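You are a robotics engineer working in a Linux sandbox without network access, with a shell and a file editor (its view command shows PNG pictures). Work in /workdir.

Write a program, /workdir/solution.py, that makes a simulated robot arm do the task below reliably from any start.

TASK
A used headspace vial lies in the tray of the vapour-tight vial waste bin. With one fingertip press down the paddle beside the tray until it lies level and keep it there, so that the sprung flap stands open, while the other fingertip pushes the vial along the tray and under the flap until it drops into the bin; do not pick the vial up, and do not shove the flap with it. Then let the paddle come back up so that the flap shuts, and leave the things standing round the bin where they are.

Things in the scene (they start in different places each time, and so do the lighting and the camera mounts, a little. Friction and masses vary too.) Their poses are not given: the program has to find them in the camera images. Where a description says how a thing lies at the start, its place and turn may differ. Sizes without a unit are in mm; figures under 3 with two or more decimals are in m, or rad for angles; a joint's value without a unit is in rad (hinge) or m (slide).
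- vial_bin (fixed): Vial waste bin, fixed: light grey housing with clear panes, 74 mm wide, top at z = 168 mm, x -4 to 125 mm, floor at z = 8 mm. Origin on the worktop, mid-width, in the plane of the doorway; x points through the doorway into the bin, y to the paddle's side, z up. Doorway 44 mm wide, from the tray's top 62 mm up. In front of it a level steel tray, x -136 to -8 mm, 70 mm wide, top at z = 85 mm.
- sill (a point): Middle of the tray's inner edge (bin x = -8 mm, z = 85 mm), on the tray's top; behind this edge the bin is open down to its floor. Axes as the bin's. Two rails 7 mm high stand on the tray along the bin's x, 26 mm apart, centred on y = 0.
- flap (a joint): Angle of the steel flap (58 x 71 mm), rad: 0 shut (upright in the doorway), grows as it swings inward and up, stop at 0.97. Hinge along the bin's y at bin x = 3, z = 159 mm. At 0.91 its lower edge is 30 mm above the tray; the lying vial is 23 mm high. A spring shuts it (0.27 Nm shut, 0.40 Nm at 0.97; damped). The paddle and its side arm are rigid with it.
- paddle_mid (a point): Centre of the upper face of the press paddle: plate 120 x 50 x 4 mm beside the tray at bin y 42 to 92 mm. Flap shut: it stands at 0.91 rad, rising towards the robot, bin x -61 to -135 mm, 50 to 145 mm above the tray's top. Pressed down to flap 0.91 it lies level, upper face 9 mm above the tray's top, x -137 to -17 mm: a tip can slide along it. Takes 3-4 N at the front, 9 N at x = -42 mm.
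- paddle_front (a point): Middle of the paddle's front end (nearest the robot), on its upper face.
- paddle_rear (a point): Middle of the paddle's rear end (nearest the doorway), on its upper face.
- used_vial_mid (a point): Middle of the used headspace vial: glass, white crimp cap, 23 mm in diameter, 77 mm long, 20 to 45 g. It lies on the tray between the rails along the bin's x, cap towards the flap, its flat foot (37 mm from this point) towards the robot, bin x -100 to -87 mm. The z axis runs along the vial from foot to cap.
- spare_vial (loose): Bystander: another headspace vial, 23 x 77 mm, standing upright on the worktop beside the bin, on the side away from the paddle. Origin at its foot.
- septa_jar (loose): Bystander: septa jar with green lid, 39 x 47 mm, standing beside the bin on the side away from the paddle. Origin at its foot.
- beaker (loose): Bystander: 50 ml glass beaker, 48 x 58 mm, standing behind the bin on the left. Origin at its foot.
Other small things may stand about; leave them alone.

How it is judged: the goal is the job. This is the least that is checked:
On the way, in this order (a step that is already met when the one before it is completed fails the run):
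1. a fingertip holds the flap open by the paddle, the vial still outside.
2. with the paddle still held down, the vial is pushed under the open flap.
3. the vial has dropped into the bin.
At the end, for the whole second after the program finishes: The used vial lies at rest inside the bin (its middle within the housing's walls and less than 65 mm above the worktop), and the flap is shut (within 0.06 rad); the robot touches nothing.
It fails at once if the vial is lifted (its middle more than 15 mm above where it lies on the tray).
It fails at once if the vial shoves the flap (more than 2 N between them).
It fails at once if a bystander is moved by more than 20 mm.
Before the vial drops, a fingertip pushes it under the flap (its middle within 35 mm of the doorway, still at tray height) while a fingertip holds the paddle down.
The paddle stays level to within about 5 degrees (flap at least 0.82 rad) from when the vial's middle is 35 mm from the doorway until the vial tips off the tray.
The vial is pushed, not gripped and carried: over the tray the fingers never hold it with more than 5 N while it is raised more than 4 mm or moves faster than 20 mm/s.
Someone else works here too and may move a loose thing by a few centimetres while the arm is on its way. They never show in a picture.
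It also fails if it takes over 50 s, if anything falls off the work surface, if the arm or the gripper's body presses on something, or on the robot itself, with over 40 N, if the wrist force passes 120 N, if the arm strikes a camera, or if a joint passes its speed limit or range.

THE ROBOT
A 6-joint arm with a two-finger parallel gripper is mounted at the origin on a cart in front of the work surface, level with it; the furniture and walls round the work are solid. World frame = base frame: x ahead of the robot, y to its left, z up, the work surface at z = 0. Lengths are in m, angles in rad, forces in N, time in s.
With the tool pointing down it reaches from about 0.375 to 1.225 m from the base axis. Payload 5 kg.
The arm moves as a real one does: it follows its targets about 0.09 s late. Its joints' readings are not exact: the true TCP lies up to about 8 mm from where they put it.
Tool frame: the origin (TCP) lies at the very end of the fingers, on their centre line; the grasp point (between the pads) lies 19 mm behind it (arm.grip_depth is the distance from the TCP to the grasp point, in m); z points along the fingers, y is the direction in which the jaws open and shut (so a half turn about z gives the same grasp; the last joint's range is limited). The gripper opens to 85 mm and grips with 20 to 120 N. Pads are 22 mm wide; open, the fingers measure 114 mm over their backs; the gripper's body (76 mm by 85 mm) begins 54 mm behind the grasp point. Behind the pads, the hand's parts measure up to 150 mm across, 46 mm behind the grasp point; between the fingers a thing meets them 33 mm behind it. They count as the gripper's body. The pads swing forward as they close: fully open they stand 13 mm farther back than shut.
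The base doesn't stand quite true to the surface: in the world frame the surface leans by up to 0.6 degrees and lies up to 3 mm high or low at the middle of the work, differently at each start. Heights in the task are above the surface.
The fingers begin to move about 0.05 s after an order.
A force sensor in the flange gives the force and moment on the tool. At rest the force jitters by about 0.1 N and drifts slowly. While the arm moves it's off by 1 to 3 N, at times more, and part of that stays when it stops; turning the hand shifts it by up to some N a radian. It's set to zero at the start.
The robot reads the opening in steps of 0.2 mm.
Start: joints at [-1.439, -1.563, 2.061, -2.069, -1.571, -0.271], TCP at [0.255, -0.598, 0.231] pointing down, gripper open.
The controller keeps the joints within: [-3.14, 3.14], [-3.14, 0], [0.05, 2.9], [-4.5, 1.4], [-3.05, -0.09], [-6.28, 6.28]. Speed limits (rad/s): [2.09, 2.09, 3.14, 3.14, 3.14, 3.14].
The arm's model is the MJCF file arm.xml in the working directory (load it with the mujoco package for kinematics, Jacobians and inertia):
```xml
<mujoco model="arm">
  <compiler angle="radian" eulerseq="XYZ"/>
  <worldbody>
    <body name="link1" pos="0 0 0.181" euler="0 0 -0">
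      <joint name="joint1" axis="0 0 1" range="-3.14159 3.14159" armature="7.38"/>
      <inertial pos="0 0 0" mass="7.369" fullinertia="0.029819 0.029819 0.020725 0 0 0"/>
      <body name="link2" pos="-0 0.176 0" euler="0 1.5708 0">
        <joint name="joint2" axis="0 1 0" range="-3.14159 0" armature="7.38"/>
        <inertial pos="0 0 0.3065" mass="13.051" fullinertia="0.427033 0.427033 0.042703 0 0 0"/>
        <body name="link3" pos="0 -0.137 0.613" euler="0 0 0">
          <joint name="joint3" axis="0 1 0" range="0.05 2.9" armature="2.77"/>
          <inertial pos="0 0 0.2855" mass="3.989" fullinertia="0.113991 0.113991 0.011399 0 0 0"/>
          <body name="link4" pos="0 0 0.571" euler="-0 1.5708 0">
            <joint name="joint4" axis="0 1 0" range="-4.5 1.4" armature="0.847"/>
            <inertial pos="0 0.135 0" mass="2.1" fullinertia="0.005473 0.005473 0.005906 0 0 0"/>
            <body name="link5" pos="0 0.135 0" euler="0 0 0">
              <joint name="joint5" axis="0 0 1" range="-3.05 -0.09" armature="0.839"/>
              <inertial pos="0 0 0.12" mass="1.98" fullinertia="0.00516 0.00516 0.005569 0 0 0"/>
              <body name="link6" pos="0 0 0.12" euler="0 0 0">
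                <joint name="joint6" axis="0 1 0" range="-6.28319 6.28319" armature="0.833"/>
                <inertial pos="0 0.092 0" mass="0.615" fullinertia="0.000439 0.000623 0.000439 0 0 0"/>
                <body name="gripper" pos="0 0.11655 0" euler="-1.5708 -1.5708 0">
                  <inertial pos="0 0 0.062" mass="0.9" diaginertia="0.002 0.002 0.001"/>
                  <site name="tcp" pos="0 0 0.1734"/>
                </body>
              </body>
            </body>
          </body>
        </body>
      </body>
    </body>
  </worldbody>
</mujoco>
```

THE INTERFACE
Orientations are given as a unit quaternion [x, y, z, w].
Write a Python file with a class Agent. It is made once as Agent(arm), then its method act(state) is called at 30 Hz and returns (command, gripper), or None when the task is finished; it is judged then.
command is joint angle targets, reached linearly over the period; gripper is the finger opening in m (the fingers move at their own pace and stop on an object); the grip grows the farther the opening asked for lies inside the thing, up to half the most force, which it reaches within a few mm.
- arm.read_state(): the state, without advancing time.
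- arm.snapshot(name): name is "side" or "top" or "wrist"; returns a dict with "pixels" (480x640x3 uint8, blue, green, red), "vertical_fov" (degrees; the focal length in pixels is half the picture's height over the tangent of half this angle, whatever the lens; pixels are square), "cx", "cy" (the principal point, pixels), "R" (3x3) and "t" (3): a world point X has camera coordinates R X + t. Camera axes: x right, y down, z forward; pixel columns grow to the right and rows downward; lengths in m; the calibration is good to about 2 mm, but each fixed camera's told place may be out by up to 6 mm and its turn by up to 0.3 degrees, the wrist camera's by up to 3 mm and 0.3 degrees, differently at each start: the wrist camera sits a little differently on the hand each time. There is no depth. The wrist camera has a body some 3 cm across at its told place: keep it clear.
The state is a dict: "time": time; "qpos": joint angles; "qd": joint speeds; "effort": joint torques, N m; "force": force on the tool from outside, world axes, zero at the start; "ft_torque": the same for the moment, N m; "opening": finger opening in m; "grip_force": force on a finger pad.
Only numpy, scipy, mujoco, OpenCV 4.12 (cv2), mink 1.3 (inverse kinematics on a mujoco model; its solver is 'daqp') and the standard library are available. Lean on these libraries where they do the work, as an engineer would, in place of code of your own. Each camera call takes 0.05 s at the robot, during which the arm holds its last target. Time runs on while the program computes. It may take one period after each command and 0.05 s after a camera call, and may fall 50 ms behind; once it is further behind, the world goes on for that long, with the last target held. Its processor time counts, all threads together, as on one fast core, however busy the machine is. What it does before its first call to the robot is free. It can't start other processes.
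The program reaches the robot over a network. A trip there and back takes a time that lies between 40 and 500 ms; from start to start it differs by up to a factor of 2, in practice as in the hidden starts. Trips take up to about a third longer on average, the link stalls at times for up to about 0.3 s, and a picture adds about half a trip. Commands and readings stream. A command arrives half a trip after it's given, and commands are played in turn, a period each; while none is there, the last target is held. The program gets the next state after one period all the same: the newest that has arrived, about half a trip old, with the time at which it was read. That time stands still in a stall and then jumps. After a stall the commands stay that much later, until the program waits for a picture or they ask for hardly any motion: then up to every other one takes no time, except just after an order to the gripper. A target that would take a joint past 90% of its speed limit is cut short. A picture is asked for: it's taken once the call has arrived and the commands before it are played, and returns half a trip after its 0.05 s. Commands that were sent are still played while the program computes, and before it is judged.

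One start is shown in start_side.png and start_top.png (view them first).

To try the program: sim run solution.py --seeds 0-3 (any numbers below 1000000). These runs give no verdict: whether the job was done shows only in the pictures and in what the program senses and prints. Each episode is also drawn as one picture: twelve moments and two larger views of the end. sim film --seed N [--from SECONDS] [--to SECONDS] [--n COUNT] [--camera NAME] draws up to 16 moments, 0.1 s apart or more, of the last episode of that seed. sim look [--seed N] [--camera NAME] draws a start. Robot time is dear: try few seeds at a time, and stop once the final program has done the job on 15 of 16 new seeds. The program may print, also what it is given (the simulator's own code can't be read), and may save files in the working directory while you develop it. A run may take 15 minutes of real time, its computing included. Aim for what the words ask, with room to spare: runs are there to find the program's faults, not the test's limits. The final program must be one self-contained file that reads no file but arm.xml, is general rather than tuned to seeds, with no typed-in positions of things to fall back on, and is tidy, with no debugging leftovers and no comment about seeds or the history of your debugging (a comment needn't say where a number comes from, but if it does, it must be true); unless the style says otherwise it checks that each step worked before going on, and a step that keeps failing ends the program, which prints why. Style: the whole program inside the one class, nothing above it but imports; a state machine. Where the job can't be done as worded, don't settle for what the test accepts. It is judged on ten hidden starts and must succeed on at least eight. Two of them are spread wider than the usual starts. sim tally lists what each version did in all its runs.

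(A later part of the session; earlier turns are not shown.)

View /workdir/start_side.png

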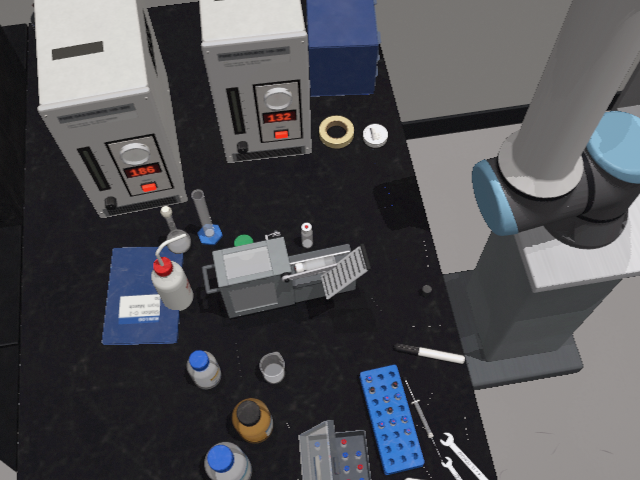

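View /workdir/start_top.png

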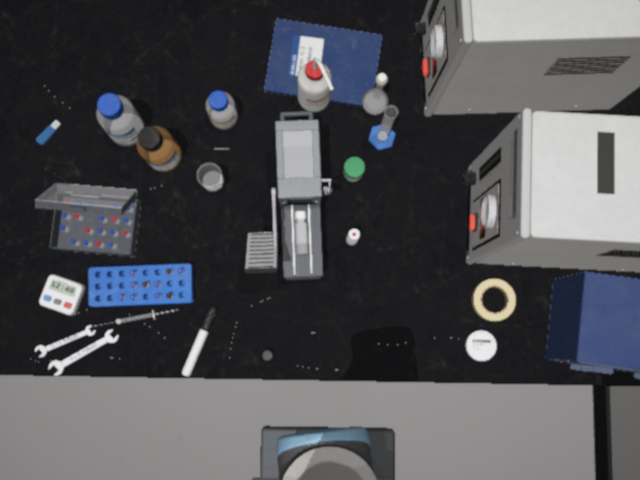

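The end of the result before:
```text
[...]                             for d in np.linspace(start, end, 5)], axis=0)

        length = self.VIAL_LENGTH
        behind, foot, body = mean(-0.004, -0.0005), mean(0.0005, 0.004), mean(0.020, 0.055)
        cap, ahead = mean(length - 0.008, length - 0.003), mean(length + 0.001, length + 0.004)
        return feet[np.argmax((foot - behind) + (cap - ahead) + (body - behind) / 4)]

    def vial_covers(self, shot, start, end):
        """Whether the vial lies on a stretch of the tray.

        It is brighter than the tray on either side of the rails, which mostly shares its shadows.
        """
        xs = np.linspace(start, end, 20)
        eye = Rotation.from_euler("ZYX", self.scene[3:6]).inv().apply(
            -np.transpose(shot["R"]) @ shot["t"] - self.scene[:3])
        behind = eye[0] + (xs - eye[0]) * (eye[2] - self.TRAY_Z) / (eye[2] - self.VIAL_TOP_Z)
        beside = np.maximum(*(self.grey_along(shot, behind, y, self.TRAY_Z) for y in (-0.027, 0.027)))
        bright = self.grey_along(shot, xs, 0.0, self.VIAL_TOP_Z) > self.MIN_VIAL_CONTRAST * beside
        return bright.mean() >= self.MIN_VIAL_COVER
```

```bash
cd /workdir; sim run solution.py --seeds 200-203;  sim run solution.py --seeds 204-207
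cat > dev/ends.py <<'E'
import cv2,numpy as np,glob,sys,os
r=[]
for s in range(int(sys.argv[1]),int(sys.argv[2])+1):
    im=cv2.imread(max(glob.glob(f'pics/film_*_{s}.png'),key=os.path.getmtime))
    t=np.hstack([cv2.resize(im[50:175,80:230],(360,300)),im[675:975,230:480],cv2.resize(im[500:625,980:1130],(360,300))]); cv2.putText(t,str(s),(5,25),0,.8,(0,255,255),2); r.append(t)
cv2.imwrite('m.png',np.vstack([np.hstack(r[i:i+2]) for i in range(0,len(r),2)]))
E
python dev/ends.py 200 207
```

View /workdir/m.png

```text
seed 200: ran (23.95 s, 0.84 s of it while the program computed)
  peaks (forces smoothed over 0.04 s; joint_speed as a share of its limit): {'wrist_N': 4.24, 'joint_speed': 0.5}
  printed:
    Done: flap held at 0.90 rad, vial off the tray, flap shut.
seed 201: ran (23.77 s, 1.02 s of it while the program computed)
  peaks (forces smoothed over 0.04 s; joint_speed as a share of its limit): {'wrist_N': 5.94, 'joint_speed': 0.49}
  printed:
    Done: flap held at 0.90 rad, vial off the tray, flap shut.
seed 202: ran (23.49 s, 0.8 s of it while the program computed)
  peaks (forces smoothed over 0.04 s; joint_speed as a share of its limit): {'wrist_N': 5.39, 'joint_speed': 0.5}
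  printed:
    Done: flap held at 0.90 rad, vial off the tray, flap shut.
seed 203: ran (24.78 s, 1.22 s of it while the program computed)
  peaks (forces smoothed over 0.04 s; joint_speed as a share of its limit): {'wrist_N': 6.39, 'joint_speed': 0.51}
  printed:
    Done: flap held at 0.90 rad, vial off the tray, flap shut.
seed 200 drawn, picture: /workdir/pics/film_23_200.png
seed 201 drawn, picture: /workdir/pics/film_23_201.png
seed 202 drawn, picture: /workdir/pics/film_23_202.png
seed 203 drawn, picture: /workdir/pics/film_23_203.png
4 run
seed 204: ran (23.82 s, 0.81 s of it while the program computed)
  peaks (forces smoothed over 0.04 s; joint_speed as a share of its limit): {'wrist_N': 4.21, 'joint_speed': 0.52}
  printed:
    Done: flap held at 0.90 rad, vial off the tray, flap shut.
seed 205: ran (23.64 s, 0.97 s of it while the program computed)
  peaks (forces smoothed over 0.04 s; joint_speed as a share of its limit): {'wrist_N': 4.11, 'joint_speed': 0.48}
  printed:
    Done: flap held at 0.90 rad, vial off the tray, flap shut.
seed 206: ran (23.63 s, 0.67 s of it while the program computed)
  peaks (forces smoothed over 0.04 s; joint_speed as a share of its limit): {'wrist_N': 4.26, 'joint_speed': 0.51}
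  printed:
    Done: flap held at 0.90 rad, vial off the tray, flap shut.
seed 207: ran (23.55 s, 0.9 s of it while the program computed)
  peaks (forces smoothed over 0.04 s; joint_speed as a share of its limit): {'wrist_N': 4.28, 'joint_speed': 0.49}
  printed:
    Done: flap held at 0.90 rad, vial off the tray, flap shut.
seed 204 drawn, picture: /workdir/pics/film_27_204.png
seed 205 drawn, picture: /workdir/pics/film_27_205.png
seed 206 drawn, picture: /workdir/pics/film_27_206.png
seed 207 drawn, picture: /workdir/pics/film_27_207.png
4 run
```

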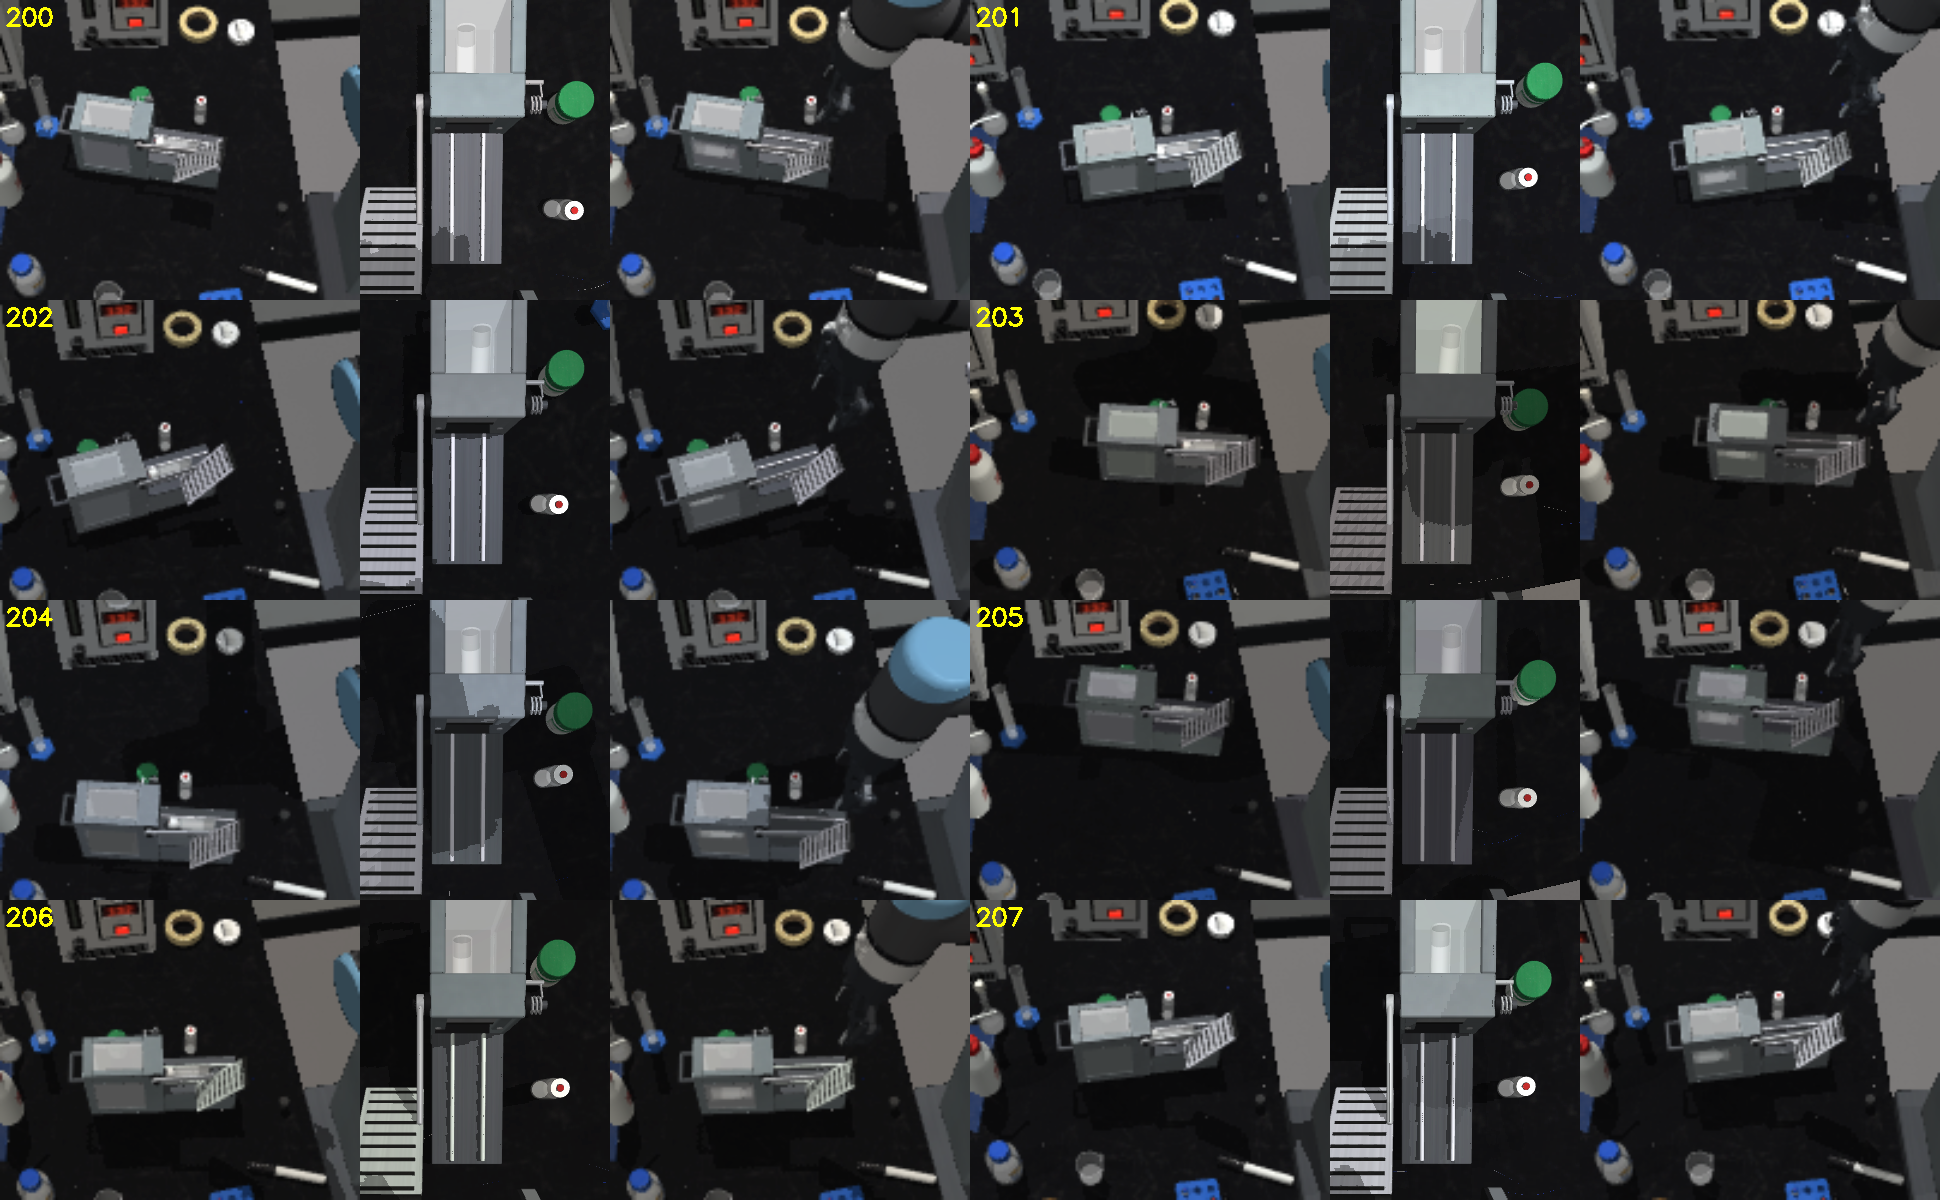

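```bash
cd /workdir; sim run solution.py --seeds 208-211 | grep -v drawn;  sim run solution.py --seeds 212-215 | grep -v drawn; python dev/ends.py 208 215; sim film --seed 207 --from 13 --to 21.5 --n 16 --camera wrist; sim tally
```

View /workdir/m.png

```text
seed 208: ran (23.94 s, 0.97 s of it while the program computed)
  peaks (forces smoothed over 0.04 s; joint_speed as a share of its limit): {'wrist_N': 4.09, 'joint_speed': 0.5}
  printed:
    Done: flap held at 0.89 rad, vial off the tray, flap shut.
seed 209: ran (23.99 s, 1.39 s of it while the program computed)
  peaks (forces smoothed over 0.04 s; joint_speed as a share of its limit): {'wrist_N': 3.91, 'joint_speed': 0.49}
  printed:
    Done: flap held at 0.89 rad, vial off the tray, flap shut.
seed 210: ran (23.44 s, 0.73 s of it while the program computed)
  peaks (forces smoothed over 0.04 s; joint_speed as a share of its limit): {'wrist_N': 3.99, 'joint_speed': 0.48}
  printed:
    Done: flap held at 0.88 rad, vial off the tray, flap shut.
seed 211: ran (23.57 s, 1.15 s of it while the program computed)
  peaks (forces smoothed over 0.04 s; joint_speed as a share of its limit): {'wrist_N': 4.08, 'joint_speed': 0.45}
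  printed:
    Done: flap held at 0.90 rad, vial off the tray, flap shut.
4 run
seed 212: ran (23.31 s, 0.78 s of it while the program computed)
  peaks (forces smoothed over 0.04 s; joint_speed as a share of its limit): {'wrist_N': 4.0, 'joint_speed': 0.45}
  printed:
    Done: flap held at 0.90 rad, vial off the tray, flap shut.
seed 213: ran (23.62 s, 0.62 s of it while the program computed)
  peaks (forces smoothed over 0.04 s; joint_speed as a share of its limit): {'wrist_N': 4.09, 'joint_speed': 0.5}
  printed:
    Done: flap held at 0.89 rad, vial off the tray, flap shut.
seed 214: ran (24.15 s, 1.24 s of it while the program computed)
  peaks (forces smoothed over 0.04 s; joint_speed as a share of its limit): {'wrist_N': 6.22, 'joint_speed': 0.49}
  printed:
    Done: flap held at 0.90 rad, vial off the tray, flap shut.
seed 215: ran (23.43 s, 1.05 s of it while the program computed)
  peaks (forces smoothed over 0.04 s; joint_speed as a share of its limit): {'wrist_N': 5.47, 'joint_speed': 0.45}
  printed:
    Done: flap held at 0.91 rad, vial off the tray, flap shut.
4 run
picture: /workdir/pics/part_1_207.png
version 1, dev/snap.py: 1 runs, on seeds 0; peak wrist force 0 N, highest fall 0 mm
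version 2, dev/base.py: 3 runs, on seeds 0-2; peak wrist force 2 N, highest fall 0 mm
version 3, dev/t.py: 1 runs, on seeds 1; peak wrist force 2 N, highest fall 0 mm
version 4, dev/t.py: 1 runs, on seeds 1; peak wrist force 6 N, highest fall 77 mm
version 5, dev/t.py: 4 runs, on seeds 0,7,27,35; peak wrist force 37 N, highest fall 88 mm
version 6, dev/t.py: 5 runs, on seeds 0,8,15,27,30; peak wrist force 9 N, highest fall 74 mm
version 7, dev/t.py: 4 runs, on seeds 100-103; peak wrist force 6 N, highest fall 90 mm
version 8, solution.py as it stands: 16 runs, on seeds 200-215; peak wrist force 6 N, highest fall 88 mm
```

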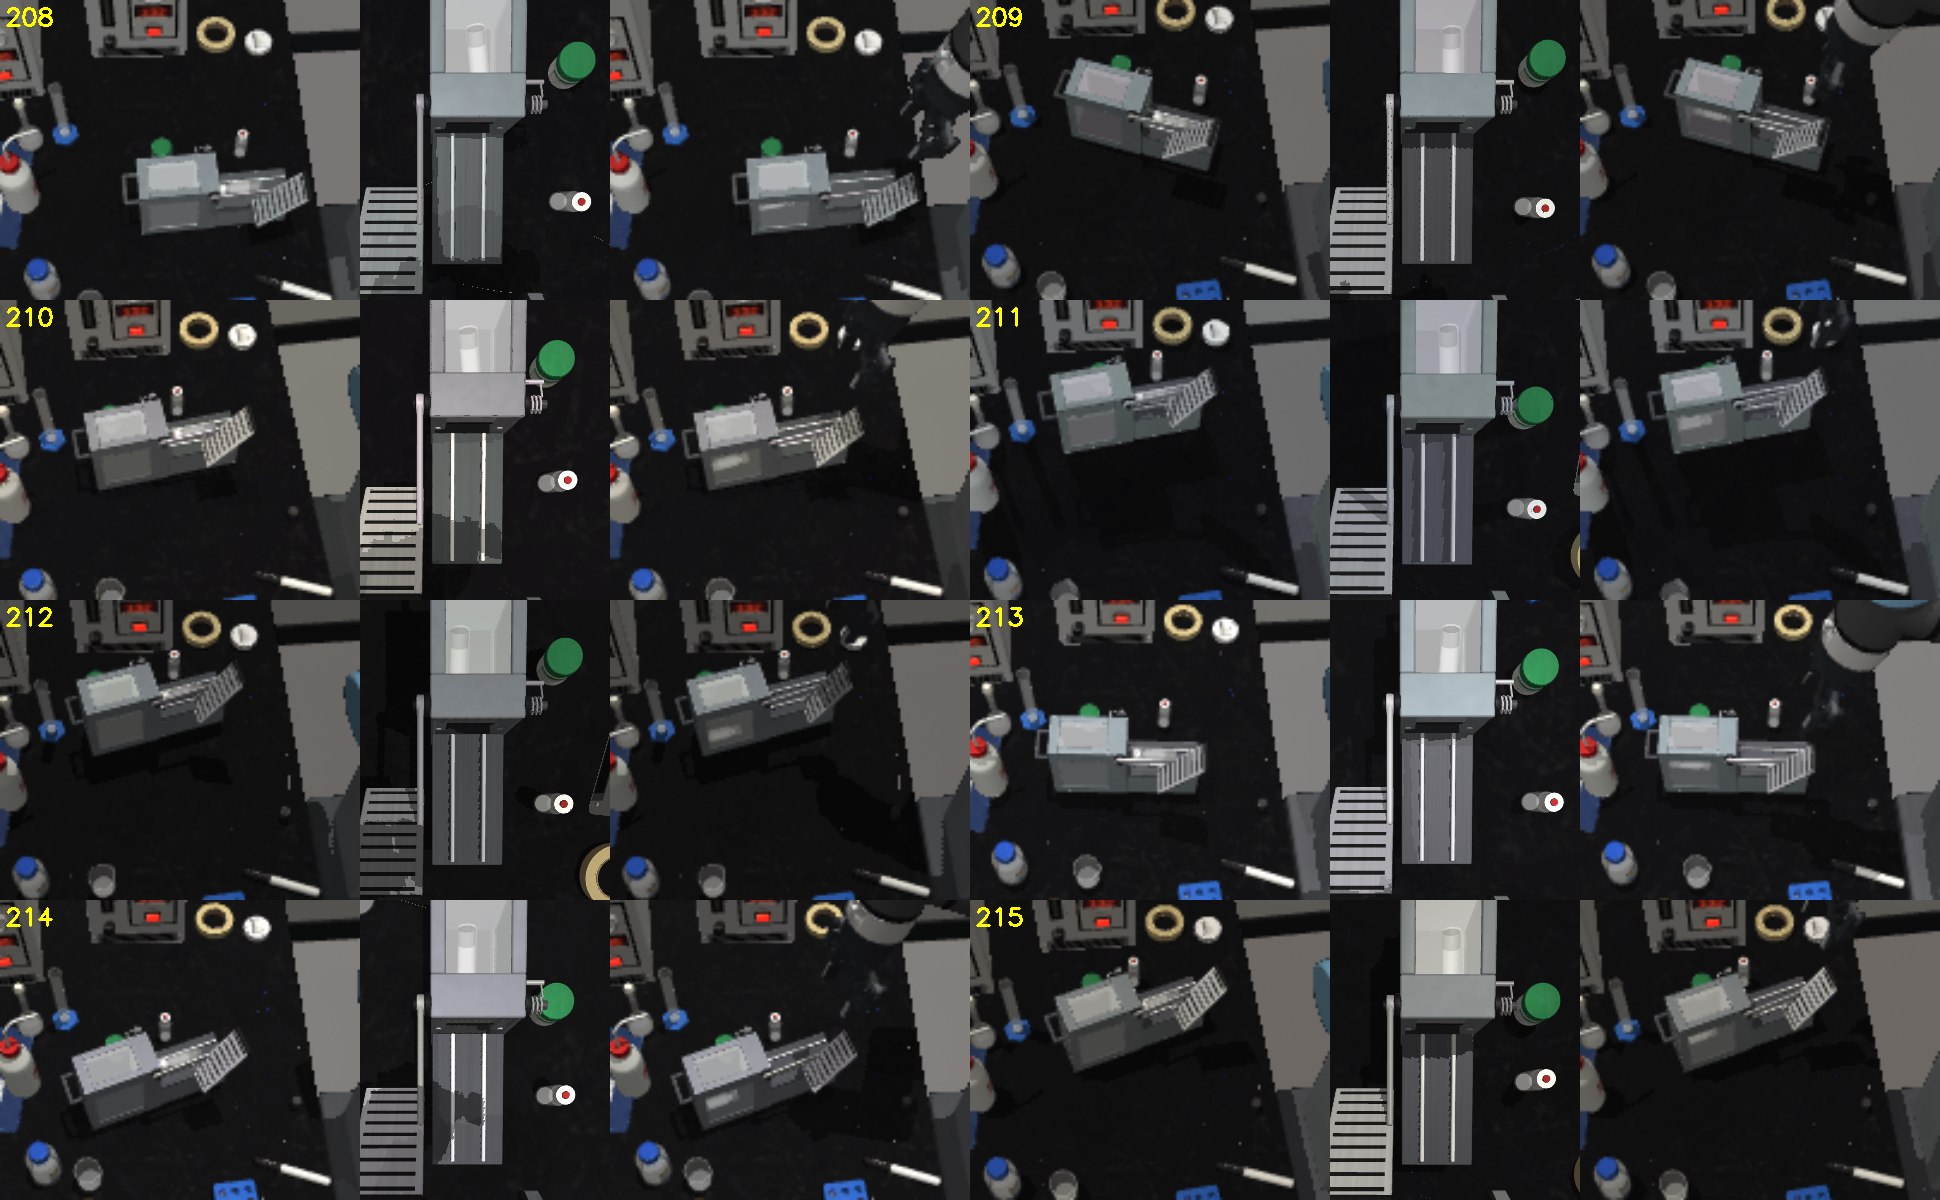

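View /workdir/pics/part_1_207.png

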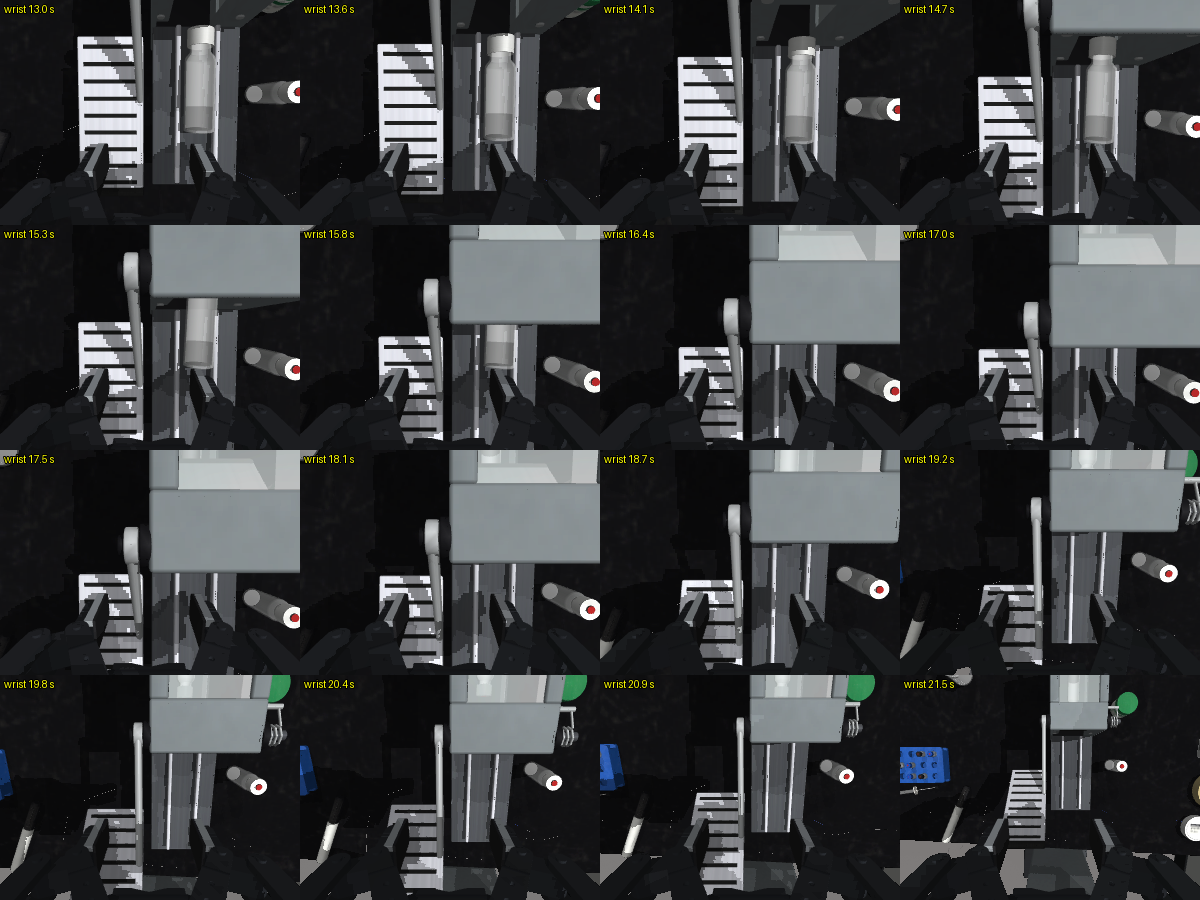

